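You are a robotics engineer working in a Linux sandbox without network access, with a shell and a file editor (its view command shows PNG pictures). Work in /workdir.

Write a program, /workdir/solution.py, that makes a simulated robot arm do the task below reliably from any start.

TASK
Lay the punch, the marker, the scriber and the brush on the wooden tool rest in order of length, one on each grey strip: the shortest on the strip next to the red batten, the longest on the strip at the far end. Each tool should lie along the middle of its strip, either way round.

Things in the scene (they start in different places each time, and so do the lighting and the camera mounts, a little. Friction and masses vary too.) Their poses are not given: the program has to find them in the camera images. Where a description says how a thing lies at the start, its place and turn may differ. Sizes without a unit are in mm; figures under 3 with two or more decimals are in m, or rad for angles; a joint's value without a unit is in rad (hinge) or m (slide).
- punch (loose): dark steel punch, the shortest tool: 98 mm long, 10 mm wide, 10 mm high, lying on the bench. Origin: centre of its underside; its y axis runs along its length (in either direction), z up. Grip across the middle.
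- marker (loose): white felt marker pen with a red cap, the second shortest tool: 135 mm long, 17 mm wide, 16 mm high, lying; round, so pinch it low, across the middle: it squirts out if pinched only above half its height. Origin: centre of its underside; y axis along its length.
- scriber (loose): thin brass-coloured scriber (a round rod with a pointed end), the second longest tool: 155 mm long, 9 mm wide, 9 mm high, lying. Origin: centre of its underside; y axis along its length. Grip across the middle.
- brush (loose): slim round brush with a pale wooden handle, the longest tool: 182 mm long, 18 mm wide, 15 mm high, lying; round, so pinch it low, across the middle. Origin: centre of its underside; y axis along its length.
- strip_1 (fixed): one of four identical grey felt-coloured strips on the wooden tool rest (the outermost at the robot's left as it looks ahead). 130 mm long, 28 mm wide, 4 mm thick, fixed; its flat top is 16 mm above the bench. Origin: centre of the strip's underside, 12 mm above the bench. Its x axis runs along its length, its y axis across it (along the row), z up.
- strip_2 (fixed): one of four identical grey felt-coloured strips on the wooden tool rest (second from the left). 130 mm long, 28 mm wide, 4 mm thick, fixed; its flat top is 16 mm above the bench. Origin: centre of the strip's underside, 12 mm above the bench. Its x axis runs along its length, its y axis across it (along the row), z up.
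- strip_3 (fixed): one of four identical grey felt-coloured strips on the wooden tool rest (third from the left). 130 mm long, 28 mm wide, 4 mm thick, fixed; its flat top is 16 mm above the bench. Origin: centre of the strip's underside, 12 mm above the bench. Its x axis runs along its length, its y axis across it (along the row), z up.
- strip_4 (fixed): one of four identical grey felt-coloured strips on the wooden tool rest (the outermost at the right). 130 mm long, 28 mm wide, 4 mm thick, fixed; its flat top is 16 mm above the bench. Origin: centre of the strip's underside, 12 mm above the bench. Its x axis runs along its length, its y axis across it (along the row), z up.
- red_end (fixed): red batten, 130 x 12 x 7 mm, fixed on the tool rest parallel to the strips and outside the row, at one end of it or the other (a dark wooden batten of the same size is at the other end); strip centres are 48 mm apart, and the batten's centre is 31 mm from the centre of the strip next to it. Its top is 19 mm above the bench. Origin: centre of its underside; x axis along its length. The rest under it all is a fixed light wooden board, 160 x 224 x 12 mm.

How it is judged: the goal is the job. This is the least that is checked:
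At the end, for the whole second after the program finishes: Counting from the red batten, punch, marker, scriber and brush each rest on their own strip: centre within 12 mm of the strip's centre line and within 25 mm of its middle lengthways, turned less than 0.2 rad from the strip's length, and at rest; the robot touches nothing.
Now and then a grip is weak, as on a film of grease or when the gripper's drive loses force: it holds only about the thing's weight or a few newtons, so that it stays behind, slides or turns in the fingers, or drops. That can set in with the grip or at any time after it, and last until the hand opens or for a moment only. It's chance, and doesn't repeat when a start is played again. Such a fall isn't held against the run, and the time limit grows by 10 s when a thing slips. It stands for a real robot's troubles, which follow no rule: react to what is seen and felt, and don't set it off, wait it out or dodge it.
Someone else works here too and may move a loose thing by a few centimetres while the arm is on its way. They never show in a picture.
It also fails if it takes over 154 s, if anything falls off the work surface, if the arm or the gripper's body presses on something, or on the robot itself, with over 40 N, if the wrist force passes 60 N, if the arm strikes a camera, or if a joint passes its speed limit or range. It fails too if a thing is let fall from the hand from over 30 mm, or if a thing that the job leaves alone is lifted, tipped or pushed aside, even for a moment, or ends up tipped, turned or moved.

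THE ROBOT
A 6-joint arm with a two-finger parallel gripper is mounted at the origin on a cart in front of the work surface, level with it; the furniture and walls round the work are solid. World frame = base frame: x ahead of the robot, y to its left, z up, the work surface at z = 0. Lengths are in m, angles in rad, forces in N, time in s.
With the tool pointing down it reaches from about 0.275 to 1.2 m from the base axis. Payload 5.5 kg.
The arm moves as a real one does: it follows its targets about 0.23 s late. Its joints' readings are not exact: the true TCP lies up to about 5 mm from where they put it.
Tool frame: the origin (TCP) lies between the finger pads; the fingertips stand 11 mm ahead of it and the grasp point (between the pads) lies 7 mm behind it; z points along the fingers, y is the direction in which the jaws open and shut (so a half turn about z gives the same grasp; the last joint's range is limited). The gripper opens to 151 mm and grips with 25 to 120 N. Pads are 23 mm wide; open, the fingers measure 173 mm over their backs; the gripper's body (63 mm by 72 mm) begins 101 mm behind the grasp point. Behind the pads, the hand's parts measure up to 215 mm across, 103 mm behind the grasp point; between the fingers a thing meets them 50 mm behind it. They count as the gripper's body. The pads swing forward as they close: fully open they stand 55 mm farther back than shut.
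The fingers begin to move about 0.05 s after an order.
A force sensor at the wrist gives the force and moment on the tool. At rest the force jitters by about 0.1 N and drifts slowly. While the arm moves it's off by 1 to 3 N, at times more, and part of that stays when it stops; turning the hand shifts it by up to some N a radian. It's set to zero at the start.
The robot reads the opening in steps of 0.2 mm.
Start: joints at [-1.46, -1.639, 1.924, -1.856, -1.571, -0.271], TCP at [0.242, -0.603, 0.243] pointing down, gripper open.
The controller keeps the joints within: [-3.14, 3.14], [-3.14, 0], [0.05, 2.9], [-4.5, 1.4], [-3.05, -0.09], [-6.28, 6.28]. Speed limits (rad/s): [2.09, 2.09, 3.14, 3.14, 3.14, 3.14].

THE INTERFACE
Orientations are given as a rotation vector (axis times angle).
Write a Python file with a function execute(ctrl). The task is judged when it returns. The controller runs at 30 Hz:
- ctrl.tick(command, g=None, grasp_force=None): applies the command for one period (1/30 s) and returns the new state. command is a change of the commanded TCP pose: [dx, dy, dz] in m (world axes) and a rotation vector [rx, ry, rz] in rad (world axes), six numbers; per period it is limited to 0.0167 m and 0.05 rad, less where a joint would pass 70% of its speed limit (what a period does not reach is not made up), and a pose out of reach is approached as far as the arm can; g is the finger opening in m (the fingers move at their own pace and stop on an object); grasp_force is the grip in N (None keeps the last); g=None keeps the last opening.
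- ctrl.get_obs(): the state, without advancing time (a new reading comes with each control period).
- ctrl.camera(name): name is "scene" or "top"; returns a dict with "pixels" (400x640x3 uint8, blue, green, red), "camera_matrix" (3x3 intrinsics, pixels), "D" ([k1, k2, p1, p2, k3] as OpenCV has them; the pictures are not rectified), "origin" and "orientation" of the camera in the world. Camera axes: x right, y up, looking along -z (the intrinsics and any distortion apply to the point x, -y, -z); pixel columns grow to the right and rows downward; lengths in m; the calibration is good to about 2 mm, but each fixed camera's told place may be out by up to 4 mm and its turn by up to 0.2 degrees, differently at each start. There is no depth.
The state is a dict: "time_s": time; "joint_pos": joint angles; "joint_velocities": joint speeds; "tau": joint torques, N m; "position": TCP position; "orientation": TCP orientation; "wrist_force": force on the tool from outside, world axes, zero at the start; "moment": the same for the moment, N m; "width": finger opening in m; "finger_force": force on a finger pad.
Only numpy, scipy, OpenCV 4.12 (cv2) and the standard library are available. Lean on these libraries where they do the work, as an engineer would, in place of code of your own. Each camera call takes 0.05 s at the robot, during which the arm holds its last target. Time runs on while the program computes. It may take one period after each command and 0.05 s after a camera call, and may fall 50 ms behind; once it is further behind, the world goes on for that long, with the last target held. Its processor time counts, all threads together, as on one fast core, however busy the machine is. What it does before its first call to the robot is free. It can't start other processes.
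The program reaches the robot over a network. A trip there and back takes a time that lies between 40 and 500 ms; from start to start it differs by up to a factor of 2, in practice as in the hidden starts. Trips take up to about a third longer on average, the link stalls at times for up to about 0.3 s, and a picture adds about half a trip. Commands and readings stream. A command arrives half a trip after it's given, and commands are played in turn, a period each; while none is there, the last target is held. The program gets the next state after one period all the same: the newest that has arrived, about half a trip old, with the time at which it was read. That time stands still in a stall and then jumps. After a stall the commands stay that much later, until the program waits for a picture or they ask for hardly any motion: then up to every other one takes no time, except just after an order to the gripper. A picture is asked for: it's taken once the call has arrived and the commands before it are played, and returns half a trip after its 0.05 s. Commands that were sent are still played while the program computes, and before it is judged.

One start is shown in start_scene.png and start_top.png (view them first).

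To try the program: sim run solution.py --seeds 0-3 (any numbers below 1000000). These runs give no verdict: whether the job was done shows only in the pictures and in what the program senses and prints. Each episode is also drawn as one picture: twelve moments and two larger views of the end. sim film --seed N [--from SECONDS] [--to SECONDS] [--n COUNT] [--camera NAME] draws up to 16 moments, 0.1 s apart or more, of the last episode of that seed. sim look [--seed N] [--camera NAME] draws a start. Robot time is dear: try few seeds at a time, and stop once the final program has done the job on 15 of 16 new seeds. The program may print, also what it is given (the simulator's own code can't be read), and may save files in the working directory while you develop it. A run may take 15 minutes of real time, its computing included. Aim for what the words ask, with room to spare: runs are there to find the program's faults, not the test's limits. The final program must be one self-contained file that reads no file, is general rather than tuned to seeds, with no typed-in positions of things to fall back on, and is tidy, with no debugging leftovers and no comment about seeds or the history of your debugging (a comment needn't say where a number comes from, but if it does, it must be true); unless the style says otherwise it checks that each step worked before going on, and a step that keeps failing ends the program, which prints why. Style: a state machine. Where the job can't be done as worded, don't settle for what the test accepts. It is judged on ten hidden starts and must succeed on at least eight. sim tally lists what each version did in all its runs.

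View /workdir/start_scene.png

View /workdir/start_top.png

```bash
cd /workdir; ls -la; sim --help; nproc; python3 -c "import cv2,scipy,numpy;print(cv2.__version__,scipy.__version__,numpy.__version__)"
```

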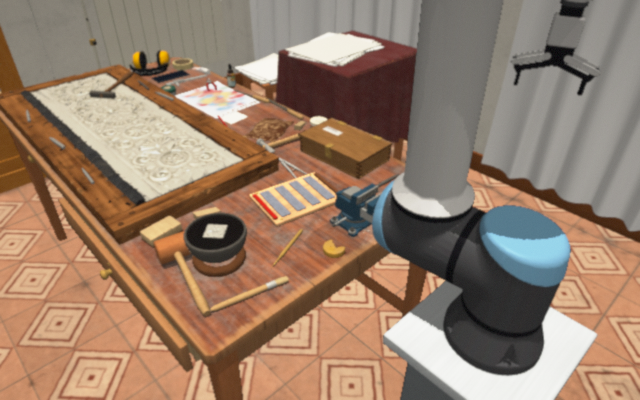

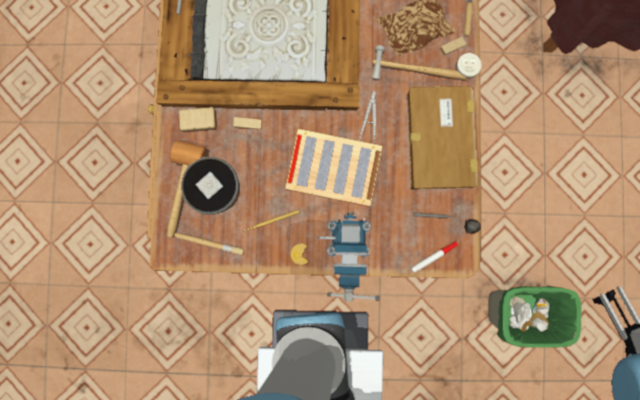

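```text
total 764
drwxr-xr-x  3 agent agent   4096 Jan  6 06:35 .
drwxr-xr-x 23 root  root    4096 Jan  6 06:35 ..
drwxr-xr-x  2 agent agent   4096 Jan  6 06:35 pics
-rw-r--r--  1 agent agent 389768 Jan  1  1970 start_scene.png
-rw-r--r--  1 agent agent 373179 Jan  1  1970 start_top.png
usage: sim [-h] {run,look,film,tally} ...

positional arguments:
  {run,look,film,tally}

options:
  -h, --help            show this help message and exit
4
4.12.0 1.16.1 2.3.5
```

```bash
cd /workdir; for c in run look film tally; do sim $c --help; done; for s in 0 1 2 3 4 5; do sim look --seed $s; done; ls pics
```

```text
usage: sim run [-h] [--seeds SEEDS] [--film] program

positional arguments:
  program

options:
  -h, --help     show this help message and exit
  --seeds SEEDS
  --film
usage: sim look [-h] [--seed SEED] [--camera CAMERA]

options:
  -h, --help       show this help message and exit
  --seed SEED
  --camera CAMERA
usage: sim film [-h] [--seed SEED] [--from START] [--to STOP] [--n N]
                [--camera CAMERA]

options:
  -h, --help       show this help message and exit
  --seed SEED
  --from START
  --to STOP
  --n N
  --camera CAMERA
usage: sim tally [-h] [program]

positional arguments:
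  program

options:
  -h, --help  show this help message and exit
picture: /workdir/pics/look_1.png
picture: /workdir/pics/look_2.png
picture: /workdir/pics/look_3.png
picture: /workdir/pics/look_4.png
picture: /workdir/pics/look_5.png
picture: /workdir/pics/look_6.png
look_1.png
look_2.png
look_3.png
look_4.png
look_5.png
look_6.png
```

View /workdir/pics/look_1.png

```bash
cd /workdir; python3 -c "
import cv2
for i in range(1,7): print(cv2.imread(f'pics/look_{i}.png').shape)"
```

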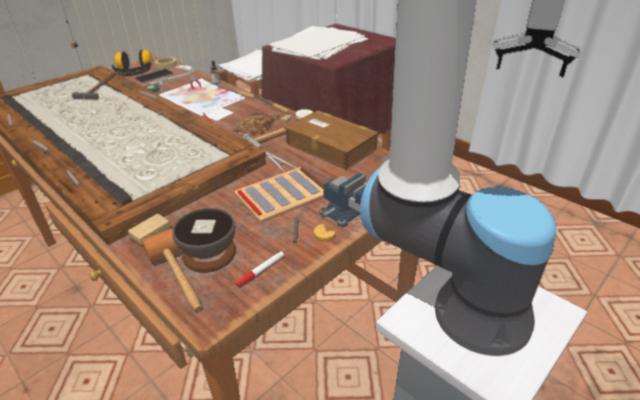

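```text
(400, 640, 3)
(400, 640, 3)
(400, 640, 3)
(400, 640, 3)
(400, 640, 3)
(400, 640, 3)
```

```bash
cd /workdir; mkdir -p data; for s in $(seq 0 23); do p=$(sim look --seed $s --camera top | awk '{print $2}'); cp $p data/look_top_$s.png; done
python3 -c "
import cv2,numpy as np
for k in range(2):
  ims=[cv2.resize(cv2.imread(f'data/look_top_{s}.png')[60:310,130:510],None,fx=1.6,fy=1.6,interpolation=cv2.INTER_CUBIC) for s in range(12*k,12*k+12)]
  cv2.imwrite(f'm{k}.png',np.vstack([np.hstack(ims[i*3:i*3+3]) for i in range(4)]))"
cat > probe.py <<'E'
import numpy as np, pickle, time
def execute(ctrl):
    o=ctrl.get_obs(); print(o)
    d={}
    for n in ['top','scene']:
        d[n]=[ctrl.camera(n) for i in range(3)]
        print(n,{k:v for k,v in d[n][0].items() if k!='pixels'}, ctrl.get_obs()['time_s'])
    pickle.dump(d,open('data/probe_%d.pkl'%int(time.time()*1000),'wb'))
    for i in range(5): print(ctrl.tick([0]*6)['time_s'])
E
sim run probe.py --seeds 0-1
```

View /workdir/m0.png

View /workdir/m1.png

```text
seed 0: ran (2.48 s)
  peaks (forces smoothed over 0.04 s; joint_speed as a share of its limit): {'wrist_N': 0.04, 'joint_speed': 0.0}
  printed:
    {'time_s': 0.0, 'joint_pos': array([-1.46000204, -1.63870093,  1.92420385, -1.85629933, -1.57079833,
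           -0.27100554]), 'joint_velocities': array([ 1.29803103e-03, -5.93162600e-04, -2.53917761e-03, -1.15785416e-03,
           -1.98157925e-03, -1.91934812e-05]), 'tau': array([ 4.92055128e-02, -4.04041178e+01, -4.70711011e+01, -4.57957955e+00,
            3.21681024e-03,  2.46467621e-02]), 'position': array([ 0.24218011, -0.60321373,  0.2430088 ]), 'orientation': array([ 2.60258731e+00, -1.75958380e+00, -2.30992623e-06]), 'wrist_force': array([0., 0., 0.]), 'moment': array([-3.15423371e-05, -4.43810760e-04,  2.68465744e-04]), 'finger_force': 0.0, 'width': 0.150804}
    top {'camera_matrix': array([[528.0792594 ,   0.        , 320.35580431],
           [  0.        , 528.0792594 , 207.24457097],
           [  0.        ,   0.        ,   1.        ]]), 'D': array([-0.08801075,  0.        ,  0.        ,  0.        ,  0.        ]), 'origin': array([0.4080465 , 0.01859608, 1.35186874]), 'orientation': array([ 0.06542009, -0.06801661, -1.56559253])} 0.45
    scene {'camera_matrix': array([[455.44565956,   0.        , 313.67144253],
           [  0.        , 455.44565956, 199.63551527],
           [  0.        ,   0.        ,   1.        ]]), 'D': array([-0.01204367,  0.        ,  0.        ,  0.        ,  0.        ]), 'origin': array([-0.19541344,  0.66037069,  0.74584211]), 'orientation': array([ 0.46908787, -1.08029085, -2.16262482])} 0.9333
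    0.9667
    1.0
    1.0333
    1.0667
    1.1
seed 1: ran (2.81 s)
  peaks (forces smoothed over 0.04 s; joint_speed as a share of its limit): {'wrist_N': 0.04, 'joint_speed': 0.0}
  printed:
    {'time_s': 0.0, 'joint_pos': array([-1.45999955, -1.63869864,  1.92420037, -1.85630182, -1.57079762,
           -0.27099895]), 'joint_velocities': array([-0.00032293,  0.0005495 , -0.00219346, -0.00027984,  0.00252904,
            0.00202608]), 'tau': array([  0.06246125, -40.48427518, -47.04084688,  -4.57050163,
             0.07076512,   0.0571197 ]), 'position': array([ 0.24218222, -0.60321609,  0.24300999]), 'orientation': array([ 2.60258176e+00, -1.75958783e+00,  2.27318418e-06]), 'wrist_force': array([0., 0., 0.]), 'moment': array([0.00514402, 0.00342915, 0.00193832]), 'finger_force': 0.0, 'width': 0.150804}
    top {'camera_matrix': array([[528.0792594 ,   0.        , 320.35580431],
           [  0.        , 528.0792594 , 207.24457097],
           [  0.        ,   0.        ,   1.        ]]), 'D': array([-0.08801075,  0.        ,  0.        ,  0.        ,  0.        ]), 'origin': array([0.41029628, 0.00715052, 1.34897297]), 'orientation': array([ 0.04172359, -0.05320669, -1.58942306])} 0.5917
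    scene {'camera_matrix': array([[455.44565956,   0.        , 313.67144253],
           [  0.        , 455.44565956, 199.63551527],
           [  0.        ,   0.        ,   1.        ]]), 'D': array([-0.01204367,  0.        ,  0.        ,  0.        ,  0.        ]), 'origin': array([-0.18010757,  0.67817133,  0.75042667]), 'orientation': array([ 0.46791041, -1.06747403, -2.11815891])} 1.2333
    1.2583
    1.2917
    1.3333
    1.3583
    1.3917
seed 0 drawn, picture: /workdir/pics/film_2_0.png
seed 1 drawn, picture: /workdir/pics/film_2_1.png
2 run
```

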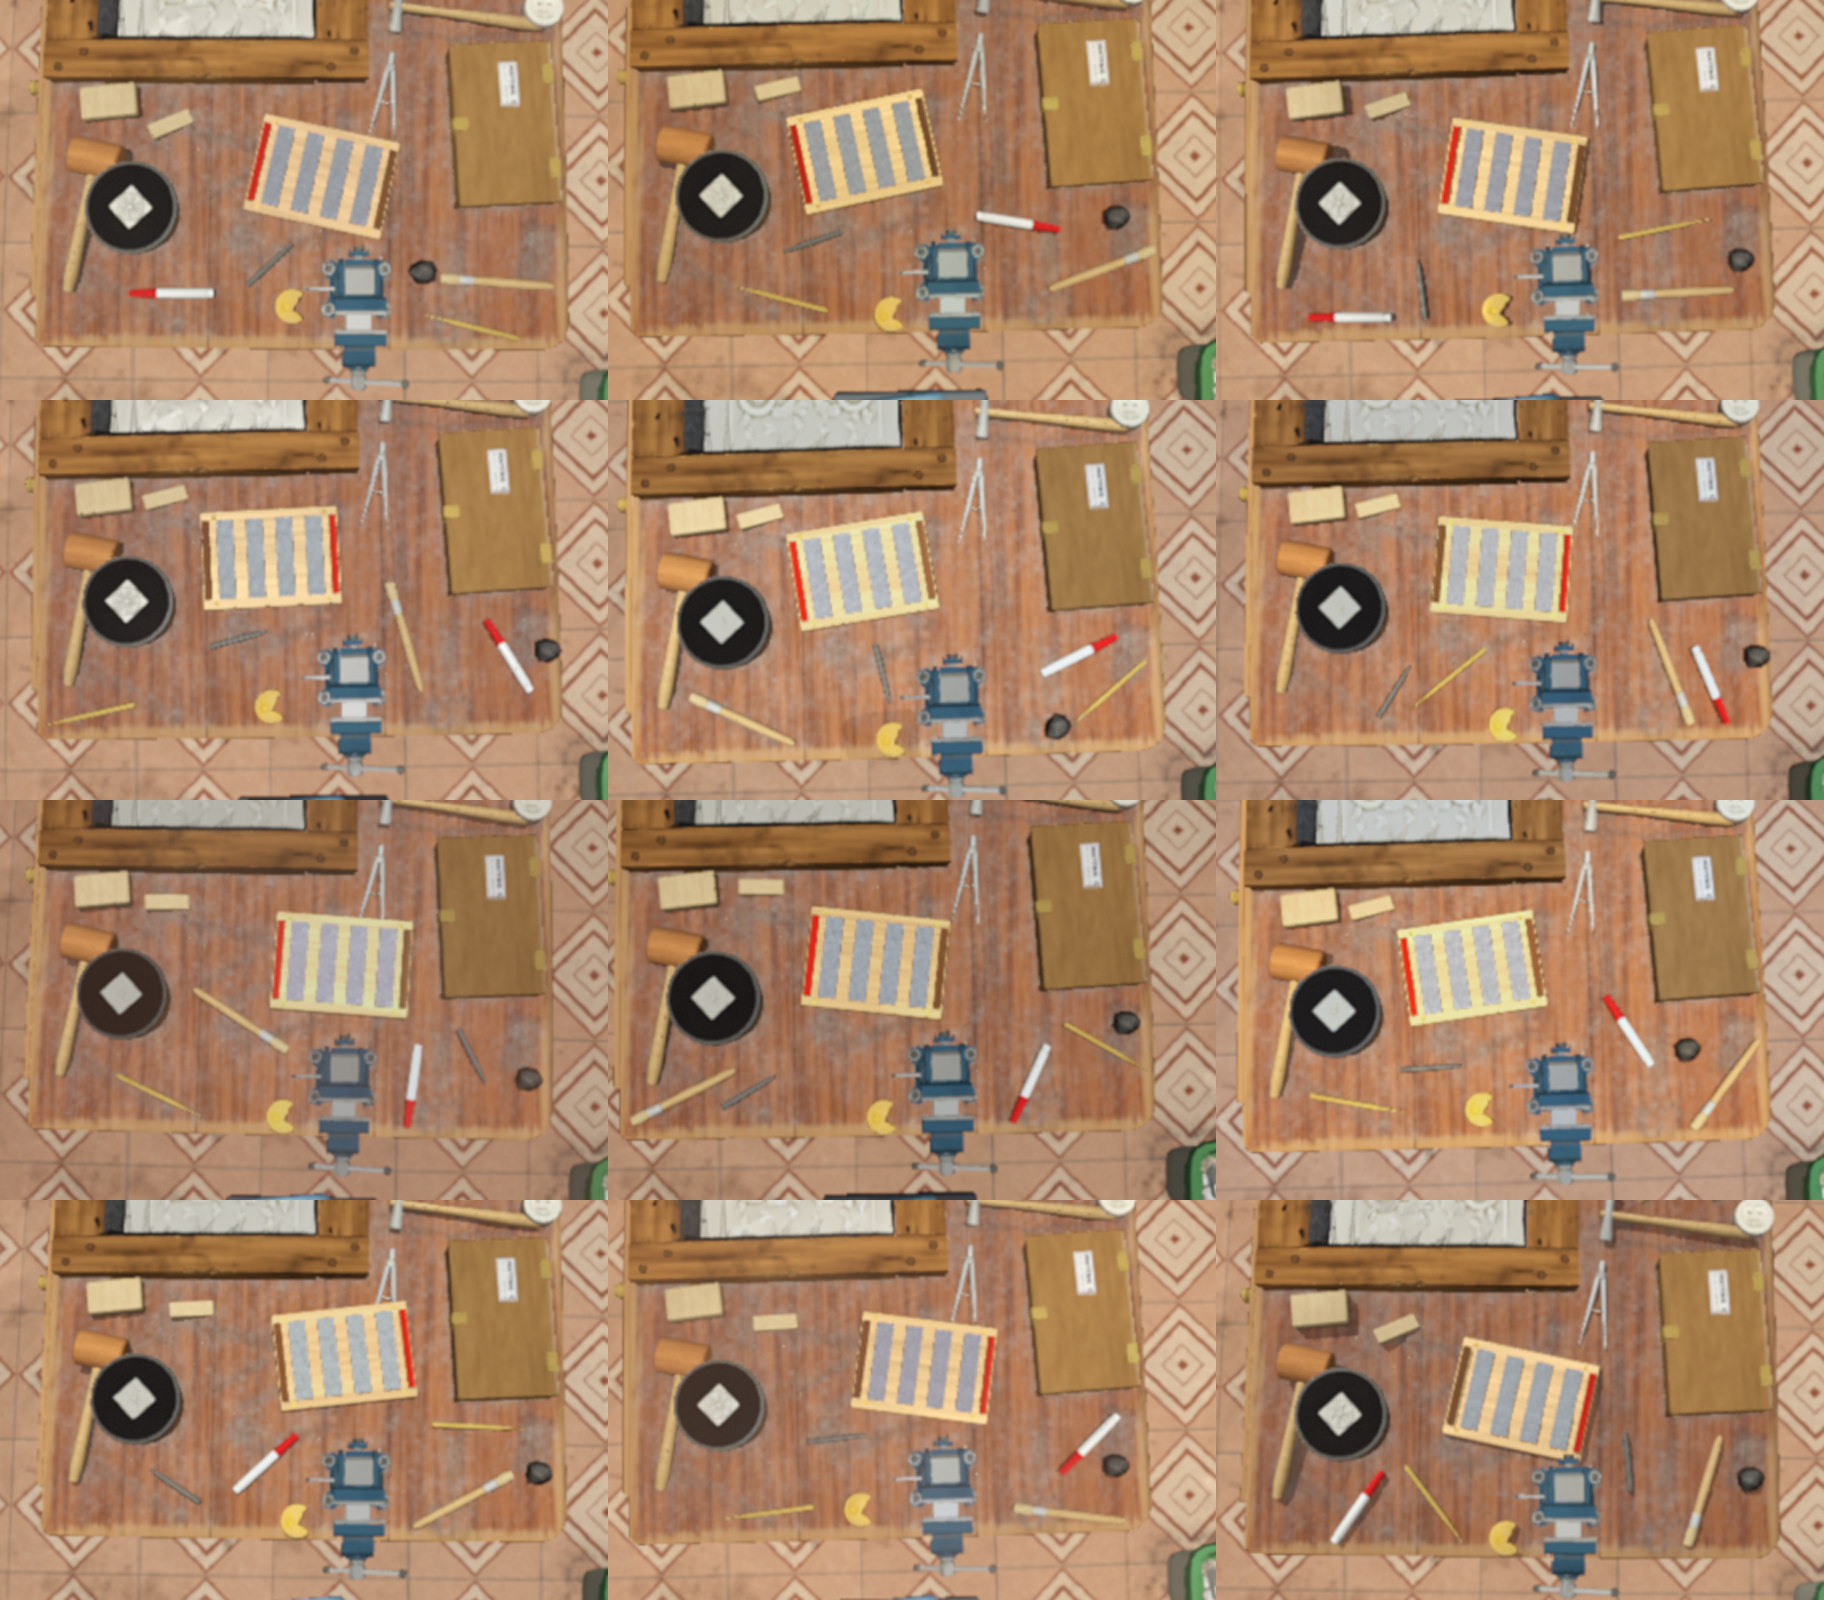

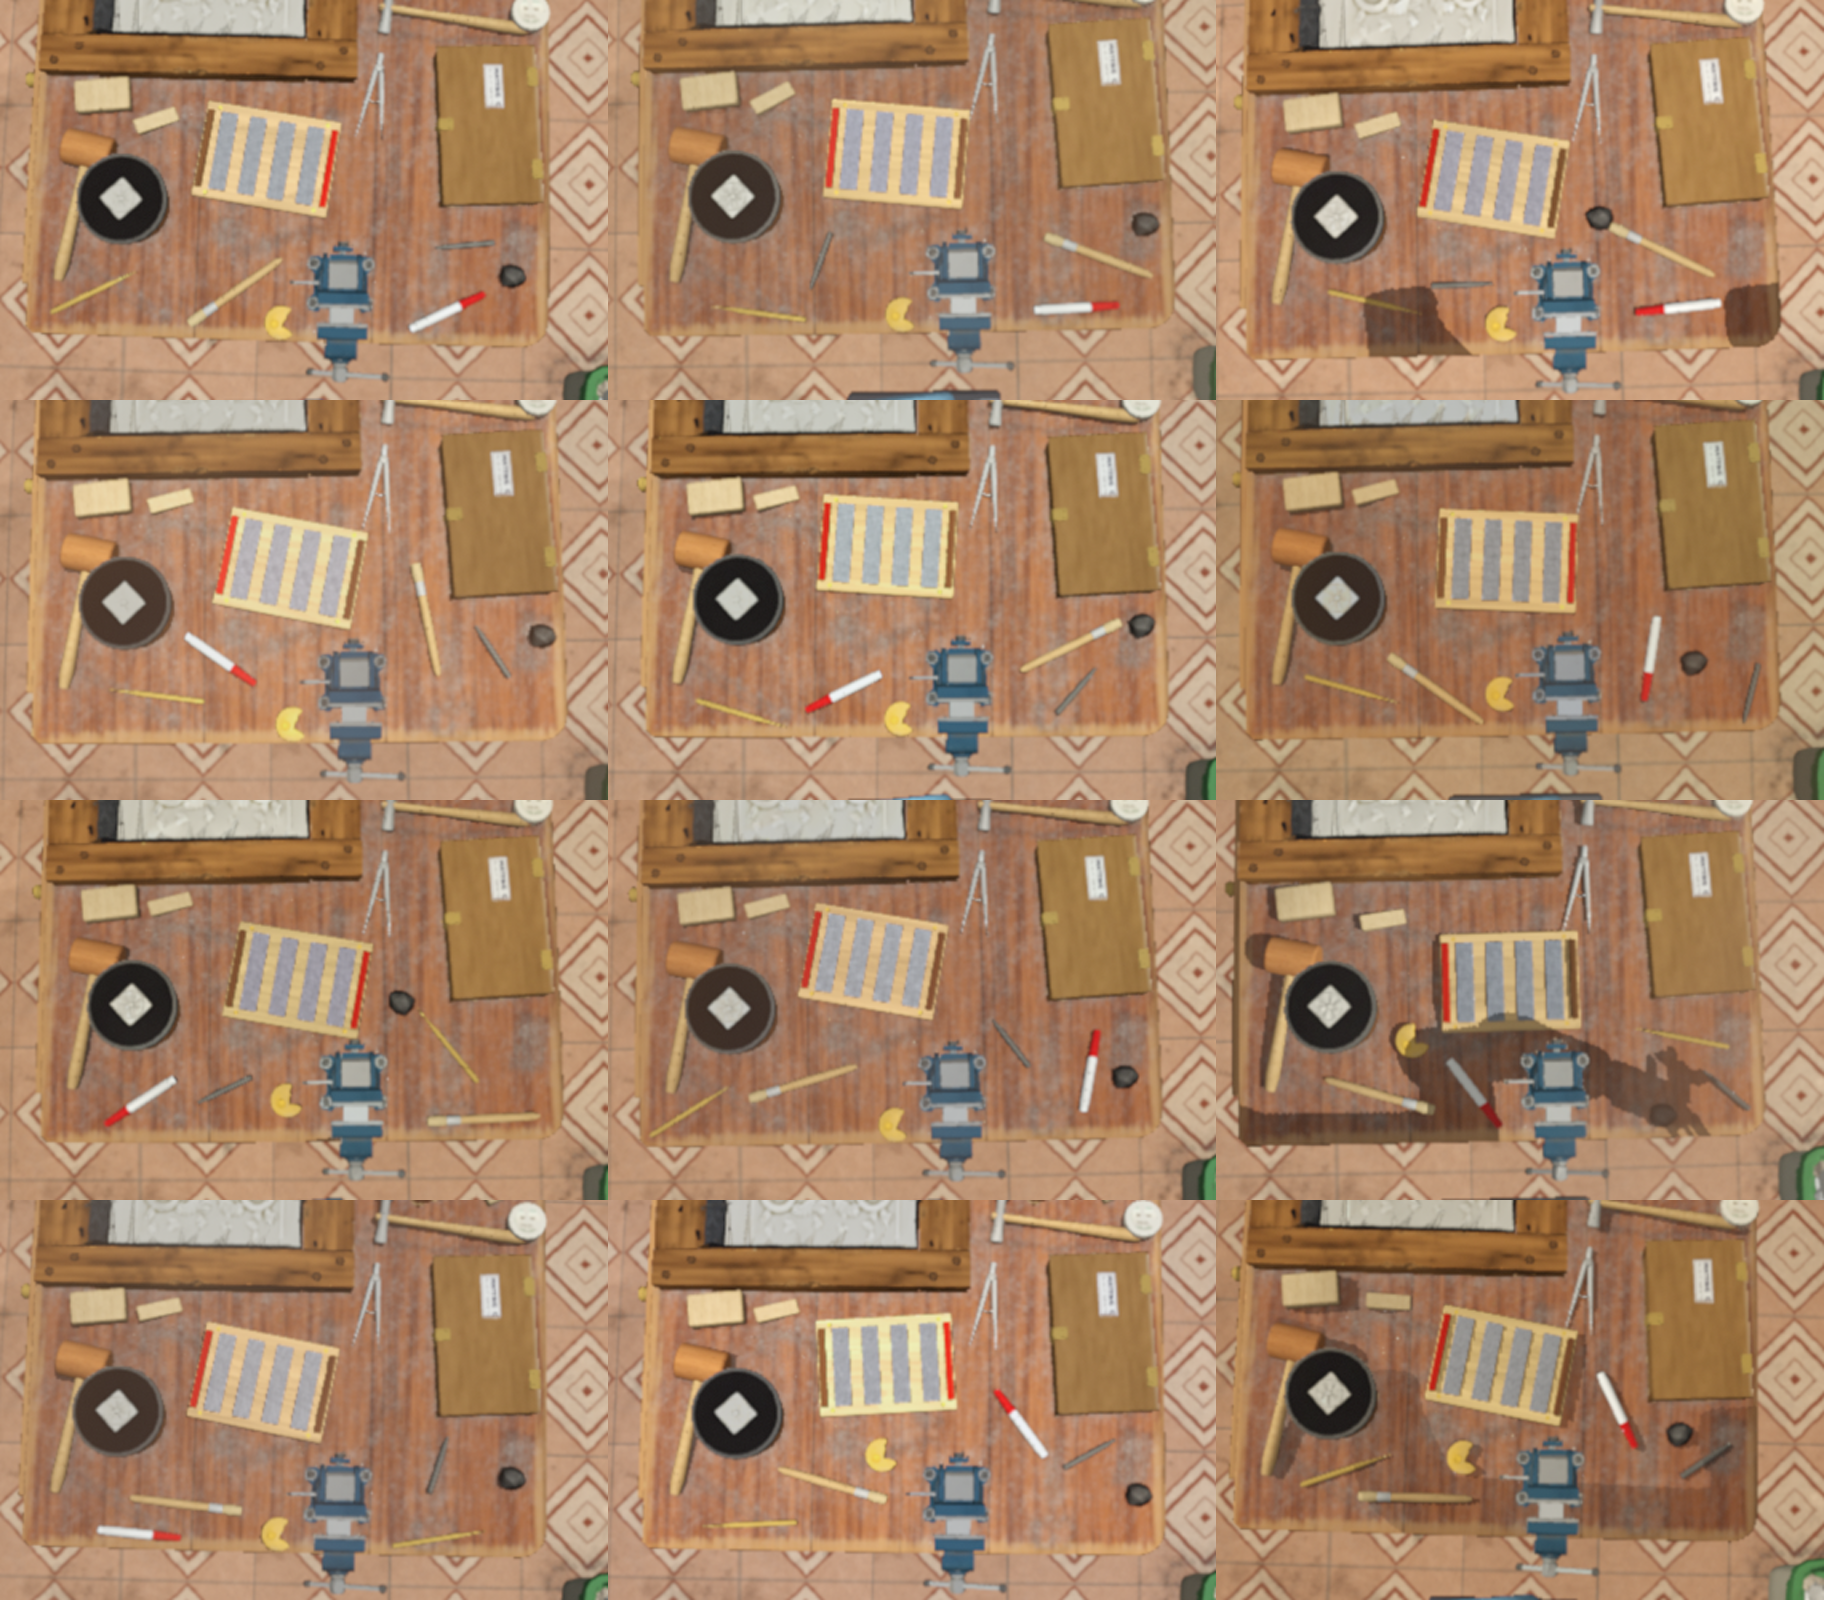

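```bash
cd /workdir; cat > dev.py <<'E'
import numpy as np, cv2, pickle, glob
from scipy.spatial.transform import Rotation as Rot
F=np.diag([1.,-1,-1])
def proj(c,P):
    R=Rot.from_rotvec(c['orientation']).as_matrix()@F
    p=(P-c['origin'])@R
    x=p[...,:2]/p[...,2:]
    r2=(x**2).sum(-1,keepdims=True)
    x=x*(1+c['D'][0]*r2)
    K=c['camera_matrix']
    return x*[K[0,0],K[1,1]]+K[:2,2]
def back(c,uv,z=0):
    R=Rot.from_rotvec(c['orientation']).as_matrix()@F
    x=cv2.undistortPoints(np.float64(uv).reshape(-1,1,2),c['camera_matrix'],c['D']).reshape(-1,2)
    d=np.c_[x,np.ones(len(x))]@R.T
    return c['origin']+d*((z-c['origin'][2])/d[:,2:])
def ortho(c,z=0.005,res=0.001,xr=(0.2,0.8),yr=(-0.48,0.48)):
    X,Y=np.meshgrid(np.arange(xr[1],xr[0],-res),np.arange(yr[1],yr[0],-res),indexing='ij')
    uv=proj(c,np.dstack([X,Y,np.full_like(X,z)])).astype('f4')
    return cv2.remap(c['pixels'],uv,None,cv2.INTER_CUBIC)
E
python3 -c "
from dev import *
fs=sorted(glob.glob('data/probe_*'));print(fs)
for i,f in enumerate(fs):
  d=pickle.load(open(f,'rb'))
  print(d['top'][0]['origin'],(d['top'][0]['pixels'].astype(float)-d['top'][1]['pixels']).std()/2**.5)
  cv2.imwrite(f'o{i}.png',np.vstack([ortho(d['top'][0],res=.0007),ortho(d['scene'][0],res=.0007)]))
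"
(for s in $(seq 24 119); do p=$(sim look --seed $s --camera top | awk '{print $2}'); mv $p data/look_top_$s.png; done;for s in $(seq 0 39); do p=$(sim look --seed $s --camera scene | awk '{print $2}'); mv $p data/look_scene_$s.png; done) ; ls data | wc -l
```

View /workdir/o0.png

```text
['data/probe_1799217486653.pkl', 'data/probe_1799217486724.pkl']
[0.41029628 0.00715052 1.34897297] 0.46074070354210295
[0.4080465  0.01859608 1.35186874] 0.4481265638554997
162
```

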